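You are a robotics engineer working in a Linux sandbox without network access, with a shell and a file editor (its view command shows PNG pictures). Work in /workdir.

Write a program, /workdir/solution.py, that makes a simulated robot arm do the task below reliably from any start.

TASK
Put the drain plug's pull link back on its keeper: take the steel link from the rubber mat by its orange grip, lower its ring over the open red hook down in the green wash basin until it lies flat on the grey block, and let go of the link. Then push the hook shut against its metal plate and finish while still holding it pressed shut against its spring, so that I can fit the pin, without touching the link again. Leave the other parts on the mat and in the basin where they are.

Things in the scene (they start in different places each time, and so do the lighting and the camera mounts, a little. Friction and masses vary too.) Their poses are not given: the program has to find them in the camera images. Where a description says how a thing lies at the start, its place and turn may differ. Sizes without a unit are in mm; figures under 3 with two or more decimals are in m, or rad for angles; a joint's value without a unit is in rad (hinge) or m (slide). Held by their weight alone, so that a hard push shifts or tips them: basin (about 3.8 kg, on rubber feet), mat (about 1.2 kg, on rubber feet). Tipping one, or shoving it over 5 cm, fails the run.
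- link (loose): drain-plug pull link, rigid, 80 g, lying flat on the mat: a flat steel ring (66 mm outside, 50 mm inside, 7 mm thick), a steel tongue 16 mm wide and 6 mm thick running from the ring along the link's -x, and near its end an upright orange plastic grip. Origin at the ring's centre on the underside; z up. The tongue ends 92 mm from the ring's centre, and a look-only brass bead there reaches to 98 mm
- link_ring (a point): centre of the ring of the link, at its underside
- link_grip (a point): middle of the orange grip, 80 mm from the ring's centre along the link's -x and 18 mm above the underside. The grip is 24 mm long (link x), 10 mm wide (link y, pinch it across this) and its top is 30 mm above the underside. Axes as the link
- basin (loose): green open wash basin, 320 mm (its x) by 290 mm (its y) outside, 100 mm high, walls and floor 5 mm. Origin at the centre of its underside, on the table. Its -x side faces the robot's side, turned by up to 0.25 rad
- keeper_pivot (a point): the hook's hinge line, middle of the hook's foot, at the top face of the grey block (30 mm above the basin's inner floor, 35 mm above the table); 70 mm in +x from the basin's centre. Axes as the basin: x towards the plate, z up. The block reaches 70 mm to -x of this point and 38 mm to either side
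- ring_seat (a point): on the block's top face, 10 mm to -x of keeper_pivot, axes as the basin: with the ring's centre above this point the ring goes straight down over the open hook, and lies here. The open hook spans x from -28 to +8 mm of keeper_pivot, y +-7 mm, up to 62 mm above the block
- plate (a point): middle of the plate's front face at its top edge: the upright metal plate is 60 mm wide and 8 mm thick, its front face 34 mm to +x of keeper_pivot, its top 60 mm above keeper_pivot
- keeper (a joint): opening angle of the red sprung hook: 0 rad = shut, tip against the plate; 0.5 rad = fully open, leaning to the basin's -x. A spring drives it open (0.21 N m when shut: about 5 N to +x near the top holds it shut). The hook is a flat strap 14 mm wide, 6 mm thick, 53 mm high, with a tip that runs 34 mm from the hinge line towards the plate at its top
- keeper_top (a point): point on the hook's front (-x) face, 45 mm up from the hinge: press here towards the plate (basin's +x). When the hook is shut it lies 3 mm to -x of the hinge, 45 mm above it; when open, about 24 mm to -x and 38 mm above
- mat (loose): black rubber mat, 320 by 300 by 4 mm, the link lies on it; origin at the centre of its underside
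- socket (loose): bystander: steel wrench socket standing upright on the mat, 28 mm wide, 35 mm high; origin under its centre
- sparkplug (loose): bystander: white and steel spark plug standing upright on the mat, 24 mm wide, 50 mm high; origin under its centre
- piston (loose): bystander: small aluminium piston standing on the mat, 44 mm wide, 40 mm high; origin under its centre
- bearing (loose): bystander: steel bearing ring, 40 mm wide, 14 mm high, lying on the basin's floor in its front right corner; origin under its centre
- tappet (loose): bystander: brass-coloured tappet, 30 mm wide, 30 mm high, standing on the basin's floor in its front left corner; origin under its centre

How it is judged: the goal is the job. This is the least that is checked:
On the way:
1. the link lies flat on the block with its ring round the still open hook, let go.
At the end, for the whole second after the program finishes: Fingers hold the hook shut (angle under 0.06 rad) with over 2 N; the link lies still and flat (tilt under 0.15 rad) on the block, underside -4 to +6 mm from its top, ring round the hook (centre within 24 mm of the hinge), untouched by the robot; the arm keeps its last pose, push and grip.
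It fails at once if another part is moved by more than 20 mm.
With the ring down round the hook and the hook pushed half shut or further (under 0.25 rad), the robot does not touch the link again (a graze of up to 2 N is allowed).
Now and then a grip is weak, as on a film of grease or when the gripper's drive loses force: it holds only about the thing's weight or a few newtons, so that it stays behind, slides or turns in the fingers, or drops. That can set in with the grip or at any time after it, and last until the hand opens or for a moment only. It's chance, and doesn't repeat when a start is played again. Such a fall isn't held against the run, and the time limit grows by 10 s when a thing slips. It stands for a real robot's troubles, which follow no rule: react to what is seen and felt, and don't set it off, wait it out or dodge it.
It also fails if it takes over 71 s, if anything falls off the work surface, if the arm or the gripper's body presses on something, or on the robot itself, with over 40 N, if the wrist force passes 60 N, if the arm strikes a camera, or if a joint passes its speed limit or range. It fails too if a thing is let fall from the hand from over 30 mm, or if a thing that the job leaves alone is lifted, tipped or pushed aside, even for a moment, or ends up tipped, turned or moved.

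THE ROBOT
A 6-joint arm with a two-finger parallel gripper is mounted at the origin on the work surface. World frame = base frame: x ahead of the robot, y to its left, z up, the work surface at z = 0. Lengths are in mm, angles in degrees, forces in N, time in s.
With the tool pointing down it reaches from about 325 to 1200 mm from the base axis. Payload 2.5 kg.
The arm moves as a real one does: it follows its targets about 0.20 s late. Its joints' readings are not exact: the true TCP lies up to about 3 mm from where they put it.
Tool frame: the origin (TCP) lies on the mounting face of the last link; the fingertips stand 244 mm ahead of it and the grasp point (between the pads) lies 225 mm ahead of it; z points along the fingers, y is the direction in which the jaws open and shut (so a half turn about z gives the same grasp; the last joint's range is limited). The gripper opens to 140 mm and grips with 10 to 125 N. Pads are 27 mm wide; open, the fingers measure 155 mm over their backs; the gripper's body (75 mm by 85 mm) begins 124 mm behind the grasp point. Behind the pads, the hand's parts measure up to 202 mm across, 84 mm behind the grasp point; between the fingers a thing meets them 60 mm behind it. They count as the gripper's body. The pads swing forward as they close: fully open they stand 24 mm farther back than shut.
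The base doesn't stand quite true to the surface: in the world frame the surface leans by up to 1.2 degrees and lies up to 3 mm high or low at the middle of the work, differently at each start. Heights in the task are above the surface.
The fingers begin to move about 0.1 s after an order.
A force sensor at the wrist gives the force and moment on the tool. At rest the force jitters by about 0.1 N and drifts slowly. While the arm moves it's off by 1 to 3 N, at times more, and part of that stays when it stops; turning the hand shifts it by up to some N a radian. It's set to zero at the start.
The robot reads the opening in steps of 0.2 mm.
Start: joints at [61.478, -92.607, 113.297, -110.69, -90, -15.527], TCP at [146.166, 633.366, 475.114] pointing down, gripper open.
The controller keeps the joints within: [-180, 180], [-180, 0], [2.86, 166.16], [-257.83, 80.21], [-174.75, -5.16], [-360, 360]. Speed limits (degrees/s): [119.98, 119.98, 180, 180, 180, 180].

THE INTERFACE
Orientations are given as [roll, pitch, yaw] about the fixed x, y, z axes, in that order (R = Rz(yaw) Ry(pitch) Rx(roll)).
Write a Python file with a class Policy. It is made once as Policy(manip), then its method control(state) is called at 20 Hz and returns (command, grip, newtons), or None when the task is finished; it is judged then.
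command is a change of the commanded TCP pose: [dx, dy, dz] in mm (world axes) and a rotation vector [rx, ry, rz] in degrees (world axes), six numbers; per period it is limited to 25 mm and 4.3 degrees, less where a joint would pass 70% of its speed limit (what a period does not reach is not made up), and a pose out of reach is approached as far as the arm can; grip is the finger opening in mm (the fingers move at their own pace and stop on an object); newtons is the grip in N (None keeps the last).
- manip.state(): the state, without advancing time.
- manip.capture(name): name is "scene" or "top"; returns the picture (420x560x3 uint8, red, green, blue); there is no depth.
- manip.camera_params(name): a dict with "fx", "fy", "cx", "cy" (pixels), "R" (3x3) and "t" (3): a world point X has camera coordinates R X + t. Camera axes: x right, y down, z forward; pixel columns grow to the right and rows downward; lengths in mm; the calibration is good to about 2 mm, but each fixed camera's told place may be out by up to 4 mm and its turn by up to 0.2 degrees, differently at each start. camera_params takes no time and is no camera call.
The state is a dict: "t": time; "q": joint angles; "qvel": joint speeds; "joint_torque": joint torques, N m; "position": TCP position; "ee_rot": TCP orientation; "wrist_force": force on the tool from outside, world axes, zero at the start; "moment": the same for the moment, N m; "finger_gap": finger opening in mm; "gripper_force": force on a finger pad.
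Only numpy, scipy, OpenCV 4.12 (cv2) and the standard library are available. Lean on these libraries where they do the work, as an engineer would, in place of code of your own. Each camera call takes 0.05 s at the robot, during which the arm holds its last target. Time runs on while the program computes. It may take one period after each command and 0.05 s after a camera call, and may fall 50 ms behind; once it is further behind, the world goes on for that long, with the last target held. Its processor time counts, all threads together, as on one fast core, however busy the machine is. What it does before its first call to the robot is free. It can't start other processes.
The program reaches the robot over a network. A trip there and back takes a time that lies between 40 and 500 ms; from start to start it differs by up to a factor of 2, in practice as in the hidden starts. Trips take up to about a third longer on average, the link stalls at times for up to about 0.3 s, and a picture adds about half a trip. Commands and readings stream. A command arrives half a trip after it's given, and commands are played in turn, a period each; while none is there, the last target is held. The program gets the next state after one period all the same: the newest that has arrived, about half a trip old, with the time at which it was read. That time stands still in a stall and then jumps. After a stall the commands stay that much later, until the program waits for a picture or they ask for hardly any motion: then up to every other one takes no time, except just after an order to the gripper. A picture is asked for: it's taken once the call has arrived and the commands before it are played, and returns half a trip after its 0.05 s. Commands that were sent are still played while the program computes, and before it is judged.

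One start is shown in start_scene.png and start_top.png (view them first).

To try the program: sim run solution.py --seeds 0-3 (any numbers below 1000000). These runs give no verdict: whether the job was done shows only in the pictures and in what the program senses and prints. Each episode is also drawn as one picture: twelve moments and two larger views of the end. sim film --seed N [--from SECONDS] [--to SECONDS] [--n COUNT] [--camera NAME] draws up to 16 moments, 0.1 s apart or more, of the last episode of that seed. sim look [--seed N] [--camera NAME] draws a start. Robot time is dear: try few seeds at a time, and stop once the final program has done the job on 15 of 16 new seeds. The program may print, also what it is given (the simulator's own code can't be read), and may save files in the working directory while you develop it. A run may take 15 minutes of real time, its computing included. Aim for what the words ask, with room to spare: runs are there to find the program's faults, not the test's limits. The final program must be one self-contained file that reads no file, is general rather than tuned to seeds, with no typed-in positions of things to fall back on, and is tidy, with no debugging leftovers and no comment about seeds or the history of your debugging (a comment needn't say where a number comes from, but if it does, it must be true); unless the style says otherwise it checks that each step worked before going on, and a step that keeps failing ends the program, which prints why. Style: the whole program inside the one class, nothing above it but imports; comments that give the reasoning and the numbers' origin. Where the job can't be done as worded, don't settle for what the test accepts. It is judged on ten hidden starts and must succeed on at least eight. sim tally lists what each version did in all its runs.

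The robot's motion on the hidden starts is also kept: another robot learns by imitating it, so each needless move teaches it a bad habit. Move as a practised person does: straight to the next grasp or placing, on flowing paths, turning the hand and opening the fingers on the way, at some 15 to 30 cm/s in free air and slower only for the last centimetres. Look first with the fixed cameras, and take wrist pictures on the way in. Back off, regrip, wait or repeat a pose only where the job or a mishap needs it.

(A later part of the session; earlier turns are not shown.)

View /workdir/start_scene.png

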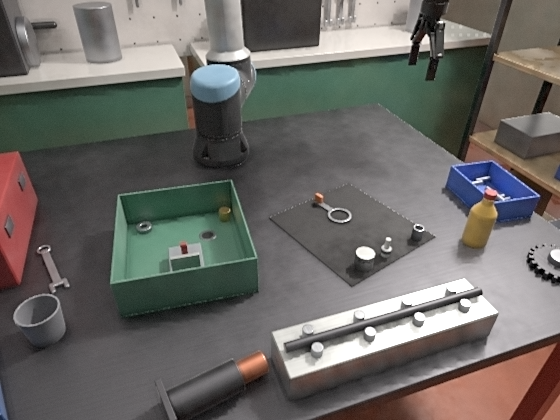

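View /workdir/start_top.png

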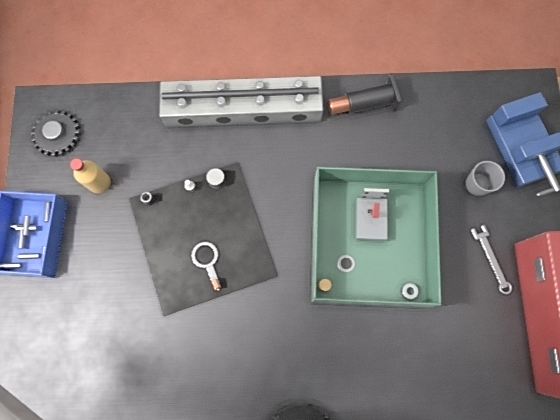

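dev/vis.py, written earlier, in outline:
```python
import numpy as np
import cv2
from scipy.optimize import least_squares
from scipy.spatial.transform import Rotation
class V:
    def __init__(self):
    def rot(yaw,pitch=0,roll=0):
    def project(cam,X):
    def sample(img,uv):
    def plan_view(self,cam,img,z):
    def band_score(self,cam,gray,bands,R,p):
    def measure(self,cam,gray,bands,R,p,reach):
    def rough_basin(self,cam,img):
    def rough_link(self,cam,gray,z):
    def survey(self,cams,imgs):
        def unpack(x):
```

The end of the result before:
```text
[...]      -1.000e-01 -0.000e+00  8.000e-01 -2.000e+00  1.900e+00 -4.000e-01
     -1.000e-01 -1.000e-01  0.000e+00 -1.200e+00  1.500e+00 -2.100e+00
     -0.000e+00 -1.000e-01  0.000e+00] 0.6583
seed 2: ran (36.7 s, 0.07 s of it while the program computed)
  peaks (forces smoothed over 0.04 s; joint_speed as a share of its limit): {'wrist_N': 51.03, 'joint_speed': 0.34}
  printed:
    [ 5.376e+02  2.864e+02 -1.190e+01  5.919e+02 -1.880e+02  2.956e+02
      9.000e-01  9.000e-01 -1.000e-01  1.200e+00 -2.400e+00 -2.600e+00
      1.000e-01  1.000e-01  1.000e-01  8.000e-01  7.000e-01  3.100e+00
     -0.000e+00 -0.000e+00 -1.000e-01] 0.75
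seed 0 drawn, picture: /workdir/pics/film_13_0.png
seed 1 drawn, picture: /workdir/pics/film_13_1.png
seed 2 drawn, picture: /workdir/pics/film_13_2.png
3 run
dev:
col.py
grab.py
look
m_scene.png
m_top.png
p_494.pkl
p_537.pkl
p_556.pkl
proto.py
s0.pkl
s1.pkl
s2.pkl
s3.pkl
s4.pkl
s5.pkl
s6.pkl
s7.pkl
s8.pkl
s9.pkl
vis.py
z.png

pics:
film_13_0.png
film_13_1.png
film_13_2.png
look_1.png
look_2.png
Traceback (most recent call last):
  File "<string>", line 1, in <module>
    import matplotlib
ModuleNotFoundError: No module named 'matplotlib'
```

View /workdir/pics/film_13_0.png

```bash
cd /workdir; cat > dev/pl.py <<'E'
import pickle,sys,numpy as np
np.set_printoptions(precision=2,suppress=True,linewidth=200)
log=pickle.load(open(sys.argv[1],'rb'))[0]; k=int(sys.argv[2])
for i,(tag,s,p,g) in enumerate(log):
    if i%k==0 and (len(sys.argv)<4 or tag in sys.argv[3:]):
        print(tag,'%.2f'%s['t'],*['%.1f'%v for v in p[:4]],'|',*['%.1f'%v for v in s['position']-[0,0,244]],'| F',*['%.1f'%v for v in s['wrist_force']],'| M',*['%.3f'%v for v in s['moment']],'| %.1f %.1f'%(s['finger_gap'],s['gripper_force']))
E
python3 dev/pl.py dev/p_556.pkl 3
python3 - <<'E'
import pickle,cv2,numpy as np,sys
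sys.path.insert(0,'dev'); from vis import V
rows=[]
for f in (556,494,537):
    log,pics,poses,cs=pickle.load(open(f'dev/p_{f}.pkl','rb'))
    for i in (0,1):
        row=[]
        for tag,t,s,st in pics:
            c=V.project(cs[i],st['position']-[0,0,244]).astype(int)
            im=cv2.getRectSubPix((t,s)[i],(120,110),tuple(map(float,c)))[...,::-1]
            row.append(cv2.resize(im,None,fx=3,fy=3,interpolation=cv2.INTER_CUBIC))
        rows.append(np.hstack(row))
cv2.imwrite('dev/z.png',np.vstack(rows))
E
```

View /workdir/dev/z.png

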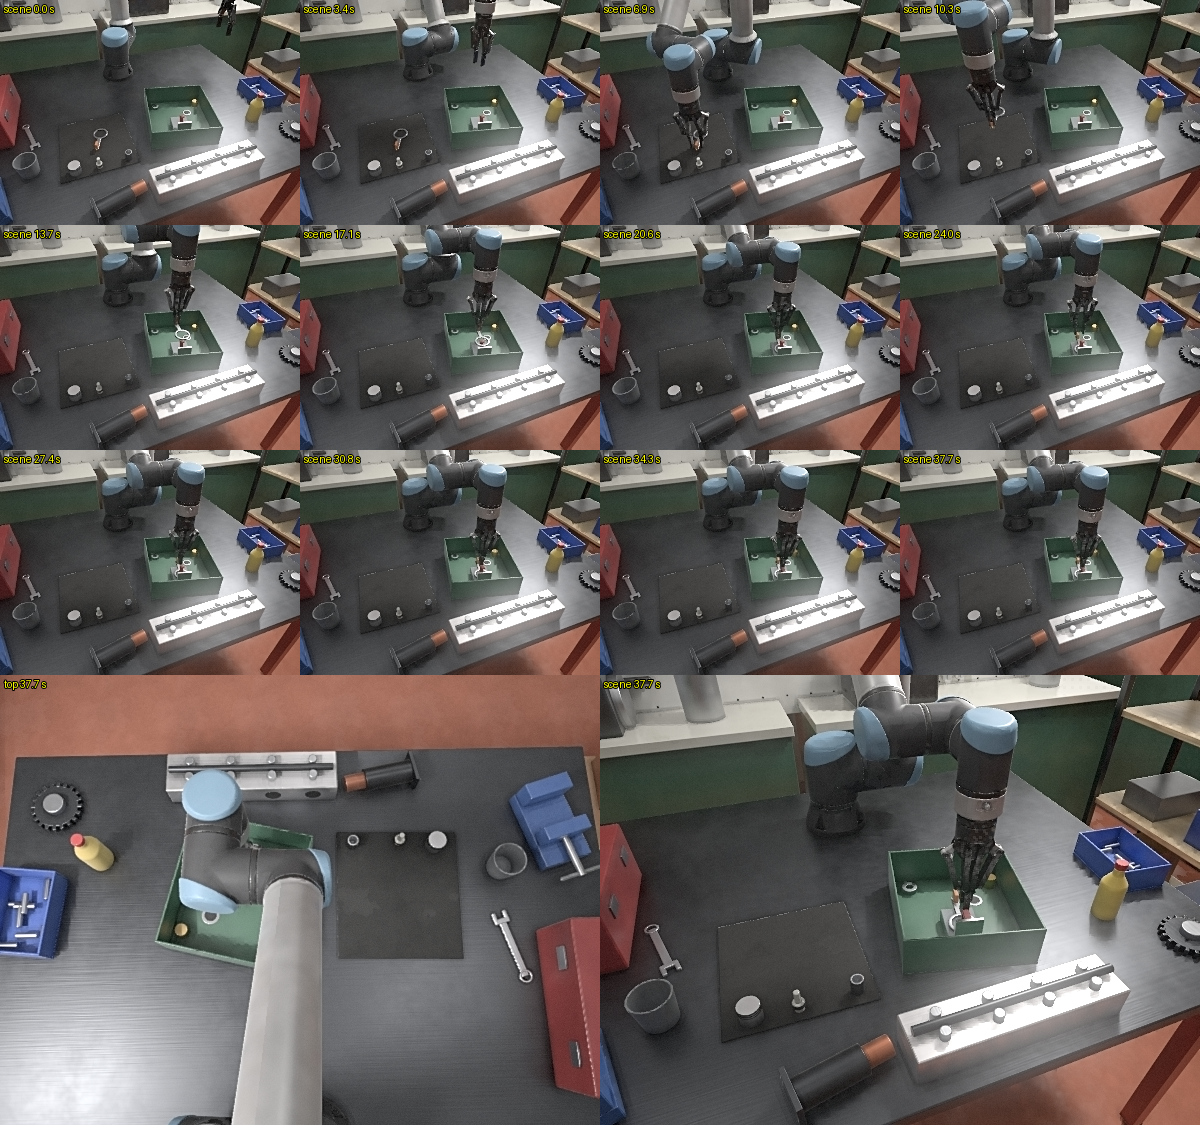

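```text
go 0.00 146.3 633.1 231.1 77.0 | 146.2 633.4 231.1 | F 0.0 0.0 0.0 | M -0.000 -0.001 0.000 | 140.1 0.0
go 0.84 148.3 629.1 230.7 77.4 | 146.2 633.4 231.1 | F 0.0 -0.0 -0.0 | M -0.008 -0.003 0.003 | 140.1 0.0
go 0.95 152.6 620.7 229.9 78.2 | 146.2 633.4 231.1 | F -0.0 -0.1 0.0 | M 0.000 -0.002 0.000 | 140.1 0.0
go 1.13 159.1 608.1 228.7 79.4 | 146.8 632.2 231.0 | F 0.0 0.5 -0.4 | M 0.046 0.016 -0.000 | 107.2 0.0
go 1.27 167.5 591.6 227.2 81.0 | 148.8 628.3 230.6 | F -0.4 0.3 0.0 | M 0.045 0.026 0.005 | 71.9 0.0
go 1.43 177.8 571.5 225.3 82.9 | 153.3 619.6 229.8 | F -0.1 0.2 -0.3 | M 0.057 0.035 -0.003 | 40.2 0.0
go 1.59 189.8 548.1 223.1 85.1 | 160.1 606.4 228.6 | F -0.6 1.0 0.2 | M 0.048 0.028 0.003 | 40.0 0.0
go 1.71 203.3 521.7 220.7 87.6 | 166.6 593.9 227.5 | F -0.1 0.6 -0.2 | M 0.036 0.033 -0.005 | 40.0 0.0
go 1.89 218.2 492.6 218.0 90.4 | 179.0 569.9 225.4 | F 0.8 -0.1 0.0 | M -0.052 -0.046 -0.002 | 40.0 0.0
go 2.01 234.2 461.1 215.0 93.4 | 186.9 554.5 223.9 | F -0.3 0.2 -0.1 | M 0.048 0.041 -0.001 | 40.0 0.0
go 2.19 251.4 427.6 211.9 96.6 | 201.9 525.6 221.3 | F -1.0 0.5 -0.1 | M 0.039 0.026 -0.000 | 40.0 0.0
go 2.34 269.5 392.2 208.6 99.9 | 216.4 497.7 218.8 | F -0.2 1.0 -0.3 | M 0.035 0.018 -0.006 | 40.0 0.0
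go 2.48 288.3 355.4 205.2 103.4 | 231.4 468.6 216.1 | F -1.0 0.1 -0.5 | M 0.026 0.029 0.003 | 40.0 0.0
go 2.62 307.8 317.3 201.6 107.1 | 247.4 437.6 213.2 | F -0.5 0.0 -0.2 | M 0.022 0.026 -0.003 | 40.0 0.0
go 2.77 327.7 278.4 198.0 110.8 | 265.3 402.9 210.0 | F -0.0 1.0 -1.3 | M 0.024 0.038 -0.005 | 40.0 0.0
go 2.89 347.9 238.8 194.3 114.5 | 279.8 374.9 207.3 | F -0.7 -0.7 0.5 | M 0.023 0.026 0.001 | 40.0 0.0
go 3.05 368.3 199.0 190.6 118.3 | 300.0 335.5 203.6 | F -0.8 -0.7 0.8 | M 0.021 0.002 0.002 | 40.0 0.0
go 3.18 388.7 159.2 186.8 122.1 | 317.5 301.5 200.3 | F -1.1 -0.4 -0.5 | M 0.001 0.036 0.007 | 40.0 0.0
go 3.38 408.9 119.6 183.1 125.9 | 343.2 251.6 195.6 | F -1.5 -0.6 -0.5 | M 0.007 0.032 -0.005 | 40.0 0.0
go 3.53 428.8 80.7 179.5 129.6 | 364.6 209.9 191.6 | F -0.3 0.2 -1.4 | M 0.011 0.039 -0.005 | 40.0 0.0
go 3.67 448.3 42.6 176.0 133.2 | 382.6 174.7 188.3 | F -1.7 -0.2 -0.3 | M -0.005 0.041 -0.006 | 40.0 0.0
go 3.83 467.1 5.8 172.5 136.7 | 404.7 131.4 184.2 | F -0.5 -0.4 0.4 | M -0.016 0.048 -0.007 | 40.0 0.0
go 3.98 485.2 -29.6 169.2 140.0 | 422.9 95.7 180.9 | F -1.6 -0.3 -0.2 | M 0.001 0.033 -0.002 | 40.0 0.0
go 4.12 502.4 -63.1 166.1 143.2 | 442.2 57.8 177.5 | F -1.2 -1.6 -0.5 | M -0.024 0.037 -0.008 | 40.0 0.0
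go 4.25 518.5 -94.6 163.1 146.2 | 458.0 26.8 174.7 | F -1.2 -1.2 0.6 | M -0.013 0.037 0.002 | 40.0 0.0
go 4.44 533.3 -123.7 160.4 149.0 | 481.2 -19.1 170.5 | F -1.4 -0.8 -0.2 | M -0.042 0.038 -0.002 | 40.0 0.0
go 4.59 546.8 -150.1 158.0 151.5 | 498.4 -53.2 167.3 | F -1.0 -0.6 -0.8 | M -0.035 0.047 -0.003 | 40.0 0.0
go 4.73 558.8 -173.5 155.8 153.7 | 513.8 -83.5 164.5 | F -1.0 -1.1 0.6 | M -0.050 0.043 -0.012 | 40.0 0.0
go 4.89 569.1 -193.6 153.9 155.6 | 529.6 -114.9 161.6 | F -1.3 -0.9 0.3 | M -0.041 0.040 -0.008 | 40.0 0.0
go 5.03 577.5 -210.1 152.4 157.2 | 542.6 -140.6 159.2 | F -1.1 -1.1 -0.4 | M -0.057 0.030 -0.004 | 40.0 0.0
go 5.18 584.0 -222.7 151.2 158.4 | 554.9 -165.0 156.8 | F -1.8 -2.3 -0.5 | M -0.072 0.050 -0.012 | 40.0 0.0
go 5.34 588.3 -231.1 150.4 159.2 | 566.2 -187.2 154.7 | F -1.6 -0.8 0.1 | M -0.062 0.045 -0.011 | 40.0 0.0
go 5.45 590.3 -235.1 150.0 159.6 | 572.7 -200.2 153.4 | F -1.8 -1.1 0.2 | M -0.066 0.033 -0.008 | 40.0 0.0
go 5.64 590.4 -235.4 142.6 159.6 | 581.8 -218.3 151.7 | F -2.2 -1.0 -0.2 | M -0.074 0.035 -0.012 | 40.0 0.0
go 5.78 590.4 -235.4 110.8 159.6 | 586.4 -227.4 150.8 | F -1.4 -1.5 0.2 | M -0.077 0.038 -0.017 | 40.0 0.0
go 5.92 590.4 -235.4 68.5 159.6 | 589.0 -232.6 150.1 | F -1.3 -1.1 0.7 | M -0.082 0.041 -0.015 | 40.0 0.0
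go 6.05 590.4 -235.4 31.5 159.6 | 590.1 -234.5 145.2 | F -1.7 -0.8 1.4 | M -0.039 0.059 -0.015 | 40.0 0.0
go 6.23 590.4 -235.4 15.6 159.6 | 590.9 -235.5 116.9 | F -2.5 -1.4 1.1 | M -0.040 0.057 -0.016 | 40.0 0.0
go 6.39 590.4 -235.4 15.6 159.6 | 591.2 -235.9 78.0 | F -1.8 -1.1 -0.4 | M -0.043 0.052 -0.011 | 40.0 0.0
go 6.54 590.4 -235.4 15.6 159.6 | 591.0 -235.8 43.1 | F -2.4 -1.6 -1.2 | M -0.037 0.061 -0.002 | 40.0 0.0
close 6.69 590.4 -235.4 15.6 159.6 | 590.6 -235.5 23.9 | F -0.8 -0.6 -0.8 | M -0.015 0.059 -0.010 | 40.0 0.0
close 6.83 590.4 -235.4 15.6 159.6 | 590.5 -235.4 18.2 | F -1.6 -0.8 -0.4 | M -0.034 0.060 -0.007 | 40.0 0.0
close 6.99 590.4 -235.4 15.6 159.6 | 590.4 -235.4 16.2 | F -1.8 -0.6 0.0 | M -0.030 0.070 -0.015 | 13.5 0.0
close 7.12 590.4 -235.4 15.6 159.6 | 590.5 -235.4 16.1 | F -7.8 2.4 12.8 | M 1.174 2.127 -0.006 | 8.0 41.2
close 7.29 590.4 -235.4 15.6 159.6 | 590.5 -235.4 16.1 | F -8.7 3.1 14.5 | M 1.380 2.465 -0.003 | 8.0 41.4
close 7.42 590.4 -235.4 15.6 159.6 | 590.5 -235.4 16.1 | F -8.8 3.2 14.9 | M 1.419 2.532 -0.004 | 8.0 41.4
close 7.58 590.4 -235.4 15.6 159.6 | 590.5 -235.4 16.1 | F -8.8 3.2 15.1 | M 1.428 2.548 -0.004 | 8.0 41.4
close 7.74 590.4 -235.4 15.6 159.6 | 590.5 -235.4 16.1 | F -8.8 3.2 15.1 | M 1.427 2.555 -0.002 | 8.0 41.4
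close 7.88 590.4 -235.4 15.6 159.6 | 590.5 -235.4 16.1 | F -8.9 3.1 15.1 | M 1.430 2.558 -0.004 | 8.0 41.4
close 8.04 590.4 -235.4 15.6 159.6 | 590.5 -235.4 16.1 | F -8.9 3.2 15.1 | M 1.429 2.539 0.003 | 8.0 41.4
lift 8.19 590.4 -235.4 25.9 159.6 | 590.5 -235.4 16.1 | F -8.8 3.2 15.1 | M 1.432 2.549 0.004 | 8.0 41.4
lift 8.32 590.4 -235.4 51.2 159.6 | 590.5 -235.4 16.1 | F -8.8 3.1 15.1 | M 1.431 2.549 -0.005 | 8.0 41.4
lift 8.48 590.4 -235.4 83.3 159.6 | 590.4 -235.3 17.0 | F -1.8 -0.9 -1.3 | M -0.036 0.029 -0.010 | 8.0 39.9
lift 8.60 590.4 -235.4 114.1 159.6 | 590.4 -235.3 23.5 | F -1.5 -1.3 -2.2 | M -0.049 0.025 -0.013 | 8.0 39.9
lift 8.74 590.4 -235.4 135.2 159.6 | 590.5 -235.5 41.4 | F -0.9 -0.7 -1.2 | M -0.035 0.026 -0.013 | 8.0 39.9
lift 8.93 590.4 -235.4 140.0 159.6 | 590.9 -235.7 75.7 | F -2.3 -1.1 -0.2 | M -0.040 0.024 -0.010 | 8.0 39.9
lift 9.07 590.4 -235.4 140.0 159.6 | 590.9 -235.7 105.0 | F -1.9 -1.4 0.2 | M -0.055 0.031 -0.006 | 8.0 39.9
lift 9.24 590.4 -235.4 140.0 159.6 | 590.8 -235.6 128.5 | F -1.7 -0.7 0.1 | M -0.043 0.027 -0.012 | 8.0 39.9
lift 9.38 590.4 -235.4 140.0 159.6 | 590.6 -235.5 136.3 | F -1.5 -0.7 -0.3 | M -0.031 0.025 -0.017 | 8.0 39.9
lift 9.54 590.4 -235.4 140.0 159.6 | 590.5 -235.4 139.1 | F -1.5 -0.9 -1.1 | M -0.050 0.020 -0.003 | 8.0 39.9
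lift 9.68 590.4 -235.4 140.0 159.6 | 590.4 -235.4 139.7 | F -1.7 -1.2 -0.8 | M -0.050 0.024 -0.012 | 8.0 39.9
carry 10.53 590.1 -232.9 140.0 158.5 | 590.4 -235.3 139.9 | F -1.6 -1.1 -0.8 | M -0.055 0.019 -0.007 | 8.0 39.9
carry 10.72 589.2 -225.7 140.0 155.3 | 590.4 -235.3 139.9 | F -1.7 -1.2 -0.7 | M -0.057 0.024 -0.006 | 8.0 39.9
carry 10.83 587.7 -214.3 140.0 150.3 | 590.4 -234.9 140.0 | F -1.8 -1.4 -0.7 | M -0.082 0.026 0.002 | 8.0 39.9
carry 11.01 585.7 -199.2 140.0 143.6 | 589.9 -231.4 139.9 | F -1.5 -1.1 -0.9 | M -0.054 0.012 -0.004 | 8.0 39.9
carry 11.15 583.3 -180.9 140.0 135.5 | 589.2 -225.6 140.0 | F -2.1 -1.2 -1.1 | M -0.102 0.025 -0.000 | 8.0 39.9
carry 11.31 580.6 -159.8 140.0 126.1 | 587.8 -214.7 140.0 | F -1.7 -1.6 -0.5 | M -0.092 0.015 0.001 | 8.0 39.9
carry 11.46 577.6 -136.4 140.0 115.8 | 586.0 -200.4 140.0 | F -1.0 -1.3 -1.4 | M -0.083 0.018 0.003 | 8.0 39.9
carry 11.60 574.3 -111.3 140.0 104.7 | 583.9 -183.7 140.0 | F -1.9 -0.7 -0.5 | M -0.073 0.035 -0.006 | 8.0 39.9
carry 11.77 570.8 -84.9 140.0 93.0 | 581.0 -160.9 140.0 | F -1.4 -1.1 -0.5 | M -0.055 0.021 0.007 | 8.0 39.9
carry 11.90 567.3 -57.7 140.0 81.0 | 578.4 -140.5 140.0 | F -0.4 -0.9 -0.8 | M -0.065 0.008 -0.002 | 8.0 39.9
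carry 12.06 563.7 -30.2 140.0 68.8 | 575.1 -114.5 140.0 | F -0.8 0.7 -1.4 | M -0.040 0.009 0.004 | 8.0 39.9
carry 12.22 560.1 -2.8 140.0 56.6 | 571.5 -86.9 140.0 | F -0.4 -0.7 -0.0 | M -0.042 0.016 -0.004 | 8.0 39.9
carry 12.36 556.6 23.9 140.0 44.8 | 568.2 -61.5 140.0 | F 0.5 1.0 -1.3 | M -0.043 0.010 -0.006 | 8.0 39.9
carry 12.52 553.3 49.5 140.0 33.5 | 564.5 -32.6 140.0 | F -0.3 1.3 -0.9 | M -0.036 0.009 -0.007 | 8.0 39.9
carry 12.63 550.2 73.5 140.0 22.9 | 561.7 -11.4 140.0 | F -0.5 0.5 -0.0 | M -0.020 0.020 0.004 | 8.0 39.9
carry 12.82 547.3 95.4 140.0 13.2 | 557.5 20.9 140.0 | F -0.0 -0.5 -0.9 | M -0.001 0.001 -0.002 | 8.0 39.9
carry 12.93 544.8 114.7 140.0 4.6 | 555.0 39.6 140.0 | F 0.9 -0.8 -0.8 | M -0.033 -0.009 -0.006 | 8.0 39.9
carry 13.10 542.7 130.9 140.0 -2.6 | 551.5 65.8 140.0 | F 1.2 0.3 -1.1 | M -0.020 -0.004 -0.008 | 8.0 39.9
carry 13.27 541.1 143.6 140.0 -8.2 | 548.3 90.4 139.9 | F 0.2 -0.0 -1.0 | M -0.023 -0.000 -0.010 | 8.0 39.9
carry 13.41 539.9 152.2 140.0 -12.0 | 545.8 109.0 139.9 | F 1.4 -0.4 -0.8 | M 0.003 0.017 -0.005 | 8.0 39.9
carry 13.54 539.4 156.3 140.0 -13.8 | 543.8 124.1 139.9 | F 0.9 -0.1 -1.0 | M -0.006 -0.004 -0.014 | 8.0 39.9
carry 13.71 539.4 156.6 138.5 -14.0 | 541.7 139.3 139.9 | F 0.6 -1.2 -0.9 | M -0.004 -0.010 -0.018 | 8.0 39.9
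carry 13.84 539.4 156.6 132.9 -14.0 | 540.5 148.0 139.9 | F 0.5 -1.5 -0.4 | M -0.003 0.002 -0.015 | 8.0 39.9
carry 14.00 539.4 156.6 128.3 -14.0 | 539.7 153.9 139.9 | F 0.7 -0.9 -0.1 | M 0.000 0.003 -0.020 | 8.0 39.9
carry 14.17 539.4 156.6 127.9 -14.0 | 539.4 156.0 138.2 | F 0.9 -1.2 -0.1 | M -0.020 -0.000 -0.026 | 8.0 39.9
carry 14.29 539.4 156.6 127.9 -14.0 | 539.4 156.4 134.7 | F 1.0 -1.3 -0.4 | M -0.036 -0.000 -0.017 | 8.0 39.9
carry 14.44 539.4 156.6 127.9 -14.0 | 539.3 156.6 130.5 | F 1.0 -1.6 -1.2 | M -0.054 -0.001 -0.022 | 8.0 39.9
carry 14.62 539.4 156.6 127.9 -14.0 | 539.3 156.6 128.4 | F 0.9 -1.8 -0.7 | M -0.051 -0.007 -0.012 | 8.0 39.9
carry 14.75 539.4 156.6 127.9 -14.0 | 539.3 156.6 128.0 | F 0.9 -1.7 -0.7 | M -0.050 -0.001 -0.026 | 8.0 39.9
down 14.91 539.4 156.6 127.4 -14.0 | 539.3 156.6 127.9 | F 0.9 -1.6 -0.7 | M -0.051 0.001 -0.012 | 8.0 39.9
down 15.71 539.3 156.7 121.9 -14.0 | 539.3 156.6 127.8 | F 1.0 -1.6 -0.6 | M -0.055 -0.005 -0.011 | 8.0 39.9
down 15.90 539.3 156.9 113.6 -14.0 | 539.3 156.6 127.8 | F 1.0 -1.6 -0.6 | M -0.050 -0.004 -0.014 | 8.0 39.9
down 16.04 539.3 157.0 106.6 -14.0 | 539.4 156.7 126.0 | F 1.3 -1.8 -0.2 | M -0.047 -0.008 -0.020 | 8.0 39.9
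down 16.20 539.1 157.0 104.6 -14.0 | 539.4 156.8 120.2 | F 1.0 -1.8 -0.8 | M -0.043 -0.010 -0.016 | 8.0 39.9
down 16.34 537.3 157.6 100.7 -14.0 | 539.3 156.9 113.4 | F 1.0 -1.9 -0.5 | M -0.049 0.007 -0.018 | 8.0 39.9
down 16.50 535.1 158.2 96.2 -14.0 | 539.3 156.9 107.6 | F 1.3 -1.4 -0.8 | M -0.046 -0.016 -0.007 | 8.0 39.9
down 16.62 534.5 158.3 94.6 -14.0 | 538.9 157.1 104.9 | F 1.1 -1.3 -0.9 | M -0.041 -0.015 -0.012 | 8.0 39.9
down 16.78 534.8 158.3 90.6 -14.0 | 537.5 157.5 101.3 | F 0.9 -1.4 -0.7 | M -0.055 -0.012 -0.011 | 8.0 39.9
down 16.93 535.4 158.3 83.5 -14.0 | 535.7 158.0 97.5 | F 1.4 -2.0 -0.9 | M -0.051 0.002 -0.017 | 8.0 39.9
down 17.10 536.1 158.2 75.1 -14.0 | 534.8 158.3 94.6 | F 1.3 -1.5 -0.0 | M -0.039 -0.005 -0.019 | 8.0 39.9
down 17.24 536.8 158.2 67.3 -14.0 | 534.9 158.3 91.0 | F 0.9 -1.8 -0.3 | M -0.052 0.007 -0.019 | 8.0 39.9
down 17.38 537.2 158.2 62.1 -14.0 | 535.3 158.3 85.4 | F 1.0 -2.0 -0.8 | M -0.052 0.000 -0.021 | 8.0 39.9
touch 17.52 537.3 158.2 60.9 -14.0 | 535.8 158.3 78.8 | F 1.0 -1.3 -1.4 | M -0.062 0.010 -0.008 | 8.0 39.9
touch 17.67 537.3 158.2 60.9 -14.0 | 536.4 158.2 71.1 | F 0.4 -1.4 -0.9 | M -0.055 0.001 -0.016 | 8.0 39.9
touch 17.82 537.3 158.2 60.9 -14.0 | 536.9 158.2 64.8 | F 1.1 -1.3 -0.7 | M -0.035 0.003 -0.010 | 8.0 39.9
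touch 17.98 537.3 158.2 60.9 -14.0 | 537.2 158.2 61.9 | F 0.9 -1.3 -0.6 | M -0.046 -0.006 -0.013 | 8.0 39.9
touch 18.14 537.3 158.2 60.2 -14.0 | 537.2 158.2 61.1 | F 1.1 -1.5 -0.4 | M -0.048 -0.013 -0.020 | 8.0 39.9
touch 18.29 537.3 158.2 59.4 -14.0 | 537.3 158.2 60.9 | F 1.2 -1.4 -0.5 | M -0.049 -0.010 -0.012 | 8.0 39.9
touch 18.38 537.3 158.2 58.7 -14.0 | 537.3 158.2 60.8 | F 1.2 -1.4 -0.4 | M -0.044 -0.010 -0.020 | 8.0 39.9
touch 18.59 537.3 158.2 57.9 -14.0 | 537.3 158.2 60.1 | F 1.1 -1.5 -0.3 | M -0.045 -0.007 -0.022 | 8.0 39.9
touch 18.75 537.3 158.2 57.2 -14.0 | 537.3 158.2 59.6 | F 1.0 -1.6 -0.4 | M -0.051 -0.001 -0.020 | 8.0 39.9
touch 18.90 537.3 158.2 56.4 -14.0 | 537.3 158.2 58.9 | F 1.2 -1.6 -0.6 | M -0.044 -0.013 -0.017 | 8.0 39.9
touch 19.05 537.3 158.2 55.7 -14.0 | 537.3 158.2 58.2 | F 1.3 -1.8 -0.6 | M -0.051 -0.012 -0.015 | 8.0 39.9
touch 19.19 537.3 158.2 54.9 -14.0 | 537.3 158.2 57.5 | F 1.0 -1.5 -0.6 | M -0.045 -0.007 -0.011 | 8.0 39.9
touch 19.34 537.3 158.2 54.2 -14.0 | 537.3 158.2 56.7 | F 1.0 -1.6 -0.9 | M -0.038 -0.004 -0.015 | 8.0 39.9
touch 19.49 537.3 158.2 53.4 -14.0 | 537.3 158.2 56.0 | F 1.2 -1.6 -0.7 | M -0.041 -0.000 -0.017 | 8.0 39.9
touch 19.65 537.3 158.2 52.7 -14.0 | 537.3 158.2 55.2 | F 1.2 -1.2 -0.5 | M -0.039 -0.014 -0.009 | 8.0 39.9
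touch 19.78 537.3 158.2 51.9 -14.0 | 537.3 158.2 54.5 | F 1.2 -1.3 -0.4 | M -0.043 -0.004 -0.010 | 8.0 39.9
touch 19.95 537.3 158.2 51.2 -14.0 | 537.3 158.2 53.7 | F 1.0 -1.6 -0.4 | M -0.041 -0.006 -0.017 | 8.0 39.9
touch 20.10 537.3 158.2 50.4 -14.0 | 537.3 158.2 52.9 | F 1.2 -1.4 -0.4 | M -0.035 -0.006 -0.013 | 8.0 39.9
touch 20.23 537.3 158.2 49.7 -14.0 | 537.3 158.2 52.3 | F 0.9 -1.3 -0.5 | M -0.046 -0.010 -0.019 | 8.0 39.9
touch 20.34 537.3 158.2 48.9 -14.0 | 537.3 158.2 51.7 | F 1.1 -1.5 -0.5 | M -0.032 -0.004 -0.012 | 8.0 39.9
touch 20.54 537.3 158.2 48.9 -14.0 | 537.4 158.2 51.1 | F -7.0 -1.3 16.3 | M 0.002 2.608 -0.046 | 8.0 41.5
touch 20.69 537.3 158.2 48.9 -14.0 | 537.5 158.2 50.8 | F -10.5 -0.5 24.0 | M 0.288 3.778 -0.037 | 8.0 42.4
touch 20.82 537.3 158.2 48.9 -14.0 | 537.5 158.3 50.2 | F -12.0 -1.1 25.8 | M 0.066 4.241 -0.063 | 8.0 42.8
touch 21.00 537.3 158.2 48.9 -14.0 | 537.5 158.3 49.9 | F -11.8 -0.6 25.2 | M 0.136 4.144 -0.060 | 8.0 42.9
touch 21.12 537.3 158.2 48.9 -14.0 | 537.5 158.3 49.8 | F -12.1 0.2 25.8 | M 0.424 4.256 -0.039 | 8.0 43.0
open 21.28 537.3 158.2 48.9 -14.0 | 537.5 158.3 49.8 | F -12.3 -0.3 26.2 | M 0.239 4.308 -0.053 | 8.0 43.1
open 21.45 537.3 158.2 48.9 -14.0 | 537.5 158.3 49.8 | F -12.3 -0.4 26.4 | M 0.228 4.345 -0.053 | 8.0 43.1
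open 21.60 537.3 158.2 48.9 -14.0 | 537.5 158.3 49.7 | F 1.4 -1.4 0.3 | M -0.054 -0.073 -0.023 | 12.0 0.0
open 21.75 537.3 158.2 48.9 -14.0 | 537.3 158.2 49.0 | F 1.1 -1.2 -0.1 | M -0.052 -0.045 -0.011 | 30.0 0.0
open 21.89 537.3 158.2 48.9 -14.0 | 537.3 158.2 48.9 | F 1.0 -1.3 -0.1 | M -0.050 -0.041 -0.020 | 30.0 0.0
open 22.05 537.3 158.2 48.9 -14.0 | 537.3 158.2 48.9 | F 1.1 -1.3 0.1 | M -0.046 -0.040 -0.014 | 30.0 0.0
open 22.15 537.3 158.2 48.9 -14.0 | 537.3 158.2 48.9 | F 1.0 -1.3 -0.0 | M -0.055 -0.035 -0.006 | 30.0 0.0
up 23.12 537.3 158.1 57.5 -14.0 | 537.3 158.2 48.9 | F 1.1 -1.3 0.0 | M -0.041 -0.038 -0.013 | 30.0 0.0
up 23.27 537.3 157.9 73.4 -14.0 | 537.3 158.2 48.9 | F 1.1 -1.3 -0.1 | M -0.048 -0.036 -0.017 | 30.0 0.0
up 23.41 537.3 157.8 81.9 -14.0 | 537.2 158.1 50.1 | F 1.1 -1.4 -0.5 | M -0.046 -0.045 -0.018 | 30.0 0.0
up 23.58 546.1 155.6 81.9 -14.0 | 537.3 158.0 59.6 | F 1.7 -1.5 -0.4 | M -0.072 -0.048 -0.024 | 30.0 0.0
up 23.73 562.5 151.6 81.8 -14.0 | 537.5 157.9 72.0 | F 0.9 -1.7 0.6 | M -0.058 -0.034 -0.022 | 30.0 0.0
up 23.88 571.3 149.4 81.7 -14.0 | 538.9 157.5 79.0 | F 0.5 -1.4 0.1 | M -0.035 0.062 -0.014 | 30.0 0.0
up 24.03 571.3 149.4 81.7 -14.0 | 547.2 155.5 81.1 | F 0.2 -1.2 -0.4 | M -0.036 0.011 -0.016 | 30.0 0.0
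up 24.06 571.3 149.4 81.7 -14.0 | 549.2 155.0 81.2 | F 0.5 -1.2 -0.7 | M -0.053 0.003 -0.013 | 30.0 0.0
up 24.31 571.3 149.4 81.7 -14.0 | 567.0 150.5 81.8 | F 1.6 -2.0 -0.0 | M -0.076 -0.104 -0.018 | 22.2 0.0
up 24.47 571.3 149.4 81.7 -14.0 | 570.2 149.7 81.7 | F 0.8 -1.8 0.2 | M -0.064 -0.049 -0.011 | 0.0 0.0
up 24.57 571.3 149.4 81.7 -14.0 | 570.9 149.5 81.7 | F 0.9 -1.4 0.1 | M -0.052 -0.040 -0.013 | 0.0 0.0
up 24.77 571.3 149.4 81.7 -14.0 | 571.2 149.4 81.7 | F 0.6 -1.3 0.2 | M -0.044 -0.026 -0.008 | 0.0 0.0
up 24.89 571.3 149.4 81.5 -14.0 | 571.3 149.4 81.7 | F 0.7 -1.3 0.1 | M -0.043 -0.021 -0.016 | 0.0 0.0
up 25.78 571.3 149.4 78.8 -14.0 | 571.3 149.4 81.7 | F 0.7 -1.3 0.1 | M -0.055 -0.025 -0.017 | 0.0 0.0
up 25.78 571.3 149.5 75.6 -14.0 | 571.3 149.4 81.7 | F 0.7 -1.3 0.1 | M -0.055 -0.025 -0.017 | 0.0 0.0
push 26.12 571.3 149.5 74.7 -14.0 | 571.3 149.4 81.5 | F 0.7 -1.4 0.3 | M -0.049 -0.024 -0.015 | 0.0 0.0
push 26.27 571.3 149.5 74.7 -14.0 | 571.3 149.4 80.8 | F 0.7 -1.4 0.1 | M -0.051 -0.022 -0.010 | 0.0 0.0
push 26.42 571.3 149.5 74.7 -14.0 | 571.3 149.5 78.4 | F 0.8 -1.8 0.1 | M -0.061 -0.022 -0.013 | 0.0 0.0
push 26.57 571.3 149.5 74.7 -14.0 | 571.3 149.5 76.0 | F 0.8 -1.7 -0.1 | M -0.054 -0.030 -0.008 | 0.0 0.0
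push 26.72 572.2 149.3 74.7 -14.0 | 571.3 149.5 75.1 | F 0.7 -1.7 -0.1 | M -0.062 -0.024 -0.014 | 0.0 0.0
push 26.87 573.0 149.1 74.7 -14.0 | 571.3 149.5 74.8 | F 0.7 -1.8 -0.1 | M -0.061 -0.023 -0.013 | 0.0 0.0
push 26.92 573.9 148.8 74.7 -14.0 | 571.3 149.5 74.8 | F 0.8 -1.7 -0.1 | M -0.060 -0.026 -0.017 | 0.0 0.0
push 27.15 574.8 148.6 74.7 -14.0 | 572.1 149.3 74.7 | F 1.0 -1.8 -0.1 | M -0.057 -0.045 -0.010 | 0.0 0.0
push 27.32 575.7 148.4 74.7 -14.0 | 572.6 149.2 74.7 | F 1.1 -1.5 -0.3 | M -0.056 -0.034 -0.018 | 0.0 0.0
push 27.47 576.5 148.2 74.7 -14.0 | 573.2 149.0 74.7 | F 1.0 -1.4 0.1 | M -0.062 -0.031 -0.014 | 0.0 0.0
push 27.60 577.4 148.0 74.7 -14.0 | 573.9 148.9 74.7 | F 0.9 -1.4 0.1 | M -0.054 -0.027 -0.010 | 0.0 0.0
push 27.77 578.3 147.8 74.7 -14.0 | 574.8 148.6 74.7 | F 0.9 -1.4 -0.0 | M -0.055 -0.029 -0.008 | 0.0 0.0
push 27.92 579.1 147.5 74.7 -14.0 | 575.7 148.4 74.7 | F 0.9 -1.6 -0.1 | M -0.048 -0.022 -0.022 | 0.0 0.0
push 28.04 580.0 147.3 74.7 -14.0 | 576.4 148.2 74.7 | F 0.8 -1.5 0.2 | M -0.060 -0.021 -0.009 | 0.0 0.0
push 28.21 580.9 147.1 74.7 -14.0 | 577.4 148.0 74.7 | F 0.7 -1.2 -0.1 | M -0.060 -0.022 -0.011 | 0.0 0.0
push 28.32 581.8 146.9 74.7 -14.0 | 578.0 147.8 74.7 | F 0.8 -1.4 0.1 | M -0.054 -0.028 -0.010 | 0.0 0.0
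push 28.42 582.6 146.7 74.7 -14.0 | 578.6 147.7 74.7 | F 0.7 -1.4 0.2 | M -0.053 -0.028 -0.009 | 0.0 0.0
push 28.42 583.5 146.5 74.7 -14.0 | 578.6 147.7 74.7 | F 0.7 -1.4 0.2 | M -0.053 -0.028 -0.009 | 0.0 0.0
push 28.80 584.4 146.2 74.7 -14.0 | 580.8 147.1 74.7 | F 1.2 -1.4 0.0 | M -0.053 -0.053 -0.017 | 0.0 0.0
push 28.97 585.3 146.0 74.6 -14.0 | 581.6 146.9 74.7 | F 1.1 -1.2 0.2 | M -0.051 -0.038 -0.017 | 0.0 0.0
push 29.07 586.1 145.8 74.6 -14.0 | 582.2 146.8 74.7 | F 1.1 -1.5 -0.0 | M -0.053 -0.035 -0.010 | 0.0 0.0
push 29.25 587.0 145.6 74.6 -14.0 | 583.1 146.6 74.7 | F 0.8 -1.5 -0.1 | M -0.062 -0.034 -0.013 | 0.0 0.0
push 29.42 587.9 145.4 74.6 -14.0 | 584.1 146.3 74.7 | F 1.0 -1.6 0.1 | M -0.061 -0.031 -0.018 | 0.0 0.0
push 29.54 588.8 145.2 74.6 -14.0 | 584.8 146.1 74.6 | F 0.8 -1.2 -0.2 | M -0.052 -0.017 -0.017 | 0.0 0.0
push 29.71 589.6 144.9 74.6 -14.0 | 585.8 145.9 74.6 | F 0.8 -1.4 -0.3 | M -0.030 0.085 -0.014 | 0.0 0.2
push 29.84 590.5 144.7 74.6 -14.0 | 586.4 145.8 74.5 | F -4.2 -0.3 3.1 | M 0.326 1.724 -0.018 | 0.0 2.6
push 29.98 591.4 144.5 74.6 -14.0 | 587.2 145.6 74.5 | F -4.3 -0.0 3.7 | M 0.337 1.808 -0.022 | -0.0 2.8
push 30.15 592.3 144.3 74.6 -14.0 | 588.1 145.3 74.5 | F -4.3 -0.3 3.6 | M 0.343 1.721 -0.023 | -0.0 2.7
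push 30.15 593.1 144.1 74.6 -14.0 | 588.1 145.3 74.5 | F -4.3 -0.3 3.6 | M 0.343 1.721 -0.023 | -0.0 2.7
push 30.43 594.0 143.9 74.6 -14.0 | 589.8 144.9 74.5 | F -4.0 -0.2 3.6 | M 0.355 1.713 -0.023 | -0.0 2.7
push 30.61 594.9 143.6 74.6 -14.0 | 590.8 144.7 74.5 | F -3.9 -0.3 3.7 | M 0.345 1.658 -0.020 | -0.0 2.6
push 30.73 595.7 143.4 74.6 -14.0 | 591.6 144.5 74.5 | F -4.0 -0.1 3.6 | M 0.339 1.623 -0.022 | -0.0 2.5
push 30.88 596.6 143.2 74.6 -14.0 | 592.4 144.3 74.5 | F -3.9 -0.3 3.9 | M 0.334 1.615 -0.019 | -0.0 2.5
push 31.06 597.5 143.0 74.6 -14.0 | 593.5 144.0 74.5 | F -3.8 -0.4 3.7 | M 0.317 1.582 -0.027 | -0.0 2.5
push 31.20 598.4 142.8 74.6 -14.0 | 594.3 143.8 74.5 | F -3.6 -0.4 3.7 | M 0.326 1.561 -0.018 | -0.0 2.4
push 31.36 599.2 142.6 74.6 -14.0 | 595.2 143.6 74.5 | F -3.6 -0.4 3.5 | M 0.308 1.522 -0.023 | -0.0 2.4
push 31.52 600.1 142.3 74.6 -14.0 | 596.1 143.4 74.5 | F -3.7 -0.4 3.6 | M 0.309 1.514 -0.025 | -0.0 2.4
push 31.65 601.0 142.1 74.6 -14.0 | 596.9 143.2 74.5 | F -3.6 -0.4 3.4 | M 0.312 1.488 -0.017 | -0.0 2.3
push 31.77 601.9 141.9 74.6 -14.0 | 597.7 143.0 74.5 | F -3.5 -0.3 3.4 | M 0.306 1.490 -0.012 | -0.0 2.3
push 31.82 602.7 141.7 74.6 -14.0 | 597.9 142.9 74.5 | F -3.4 -0.4 3.5 | M 0.297 1.480 -0.017 | -0.0 2.3
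push 32.12 603.6 141.5 74.5 -14.0 | 599.6 142.5 74.5 | F -3.4 -0.4 3.3 | M 0.289 1.443 -0.025 | -0.0 2.3
push 32.23 604.5 141.3 74.5 -14.0 | 600.3 142.3 74.4 | F -3.5 -0.4 3.3 | M 0.287 1.442 -0.021 | -0.0 2.3
push 32.40 605.4 141.0 74.5 -14.0 | 601.3 142.1 74.4 | F -3.4 -0.2 3.3 | M 0.294 1.417 -0.020 | -0.0 2.2
push 32.53 606.2 140.8 74.5 -14.0 | 602.1 141.9 74.4 | F -3.3 -0.4 3.1 | M 0.282 1.419 -0.014 | -0.0 2.2
push 32.66 607.1 140.6 74.5 -14.0 | 602.8 141.7 74.4 | F -3.3 -0.7 3.2 | M 0.286 1.408 -0.019 | -0.0 2.2
push 32.85 608.0 140.4 74.5 -14.0 | 603.9 141.4 74.4 | F -3.7 -0.6 3.4 | M 0.288 1.407 -0.011 | -0.0 2.2
push 32.98 608.8 140.2 74.5 -14.0 | 604.7 141.2 74.4 | F -3.6 -0.5 3.5 | M 0.283 1.400 -0.014 | -0.0 2.2
push 33.15 609.7 140.0 74.5 -14.0 | 605.7 141.0 74.4 | F -3.3 -0.3 3.4 | M 0.280 1.390 -0.022 | -0.0 2.2
push 33.32 610.6 139.7 74.5 -14.0 | 606.6 140.7 74.4 | F -3.2 -0.5 3.4 | M 0.280 1.381 -0.018 | -0.0 2.2
push 33.47 611.5 139.5 74.5 -14.0 | 607.5 140.5 74.4 | F -3.3 -0.4 3.4 | M 0.280 1.373 -0.017 | -0.0 2.2
push 33.62 612.3 139.3 74.5 -14.0 | 608.4 140.3 74.4 | F -3.2 -0.3 3.0 | M 0.268 1.378 -0.019 | -0.0 2.2
push 33.76 613.2 139.1 74.5 -14.0 | 609.2 140.1 74.4 | F -3.3 -0.3 2.8 | M 0.291 1.390 -0.020 | -0.0 2.2
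push 33.92 614.1 138.9 74.5 -14.0 | 610.1 139.9 74.4 | F -3.6 -0.5 3.4 | M 0.303 1.491 -0.026 | -0.0 2.3
hold 34.05 614.4 138.8 74.5 -14.0 | 610.7 139.7 74.2 | F -10.2 0.7 8.1 | M 0.716 3.787 -0.032 | 0.0 5.7
hold 34.18 614.4 138.8 74.5 -14.0 | 611.2 139.7 74.1 | F -17.4 2.1 13.2 | M 1.161 6.252 -0.039 | 0.0 9.3
hold 34.36 614.4 138.8 74.5 -14.0 | 611.9 139.5 73.9 | F -26.3 3.7 19.6 | M 1.727 9.448 -0.056 | 0.0 14.2
hold 34.39 614.4 138.8 74.5 -14.0 | 612.0 139.5 73.8 | F -28.2 3.9 22.2 | M 1.804 9.936 -0.066 | 0.0 14.9
hold 34.65 614.4 138.8 74.5 -14.0 | 612.6 139.4 73.5 | F -37.1 5.5 29.1 | M 2.337 13.083 -0.080 | 0.0 19.6
hold 34.79 614.4 138.8 74.5 -14.0 | 612.7 139.4 73.5 | F -38.4 5.8 30.1 | M 2.376 13.510 -0.073 | 0.0 20.2
hold 34.97 614.4 138.8 74.5 -14.0 | 612.7 139.4 73.5 | F -38.7 5.7 30.4 | M 2.380 13.625 -0.075 | 0.0 20.4
hold 35.10 614.4 138.8 74.5 -14.0 | 612.8 139.4 73.5 | F -38.7 5.7 30.5 | M 2.387 13.651 -0.075 | 0.0 20.4
hold 35.24 614.4 138.8 74.5 -14.0 | 612.8 139.4 73.5 | F -38.8 5.6 30.6 | M 2.386 13.652 -0.077 | 0.0 20.4
hold 35.42 614.4 138.8 74.5 -14.0 | 612.8 139.4 73.5 | F -38.8 5.7 30.5 | M 2.382 13.666 -0.071 | 0.0 20.4
```

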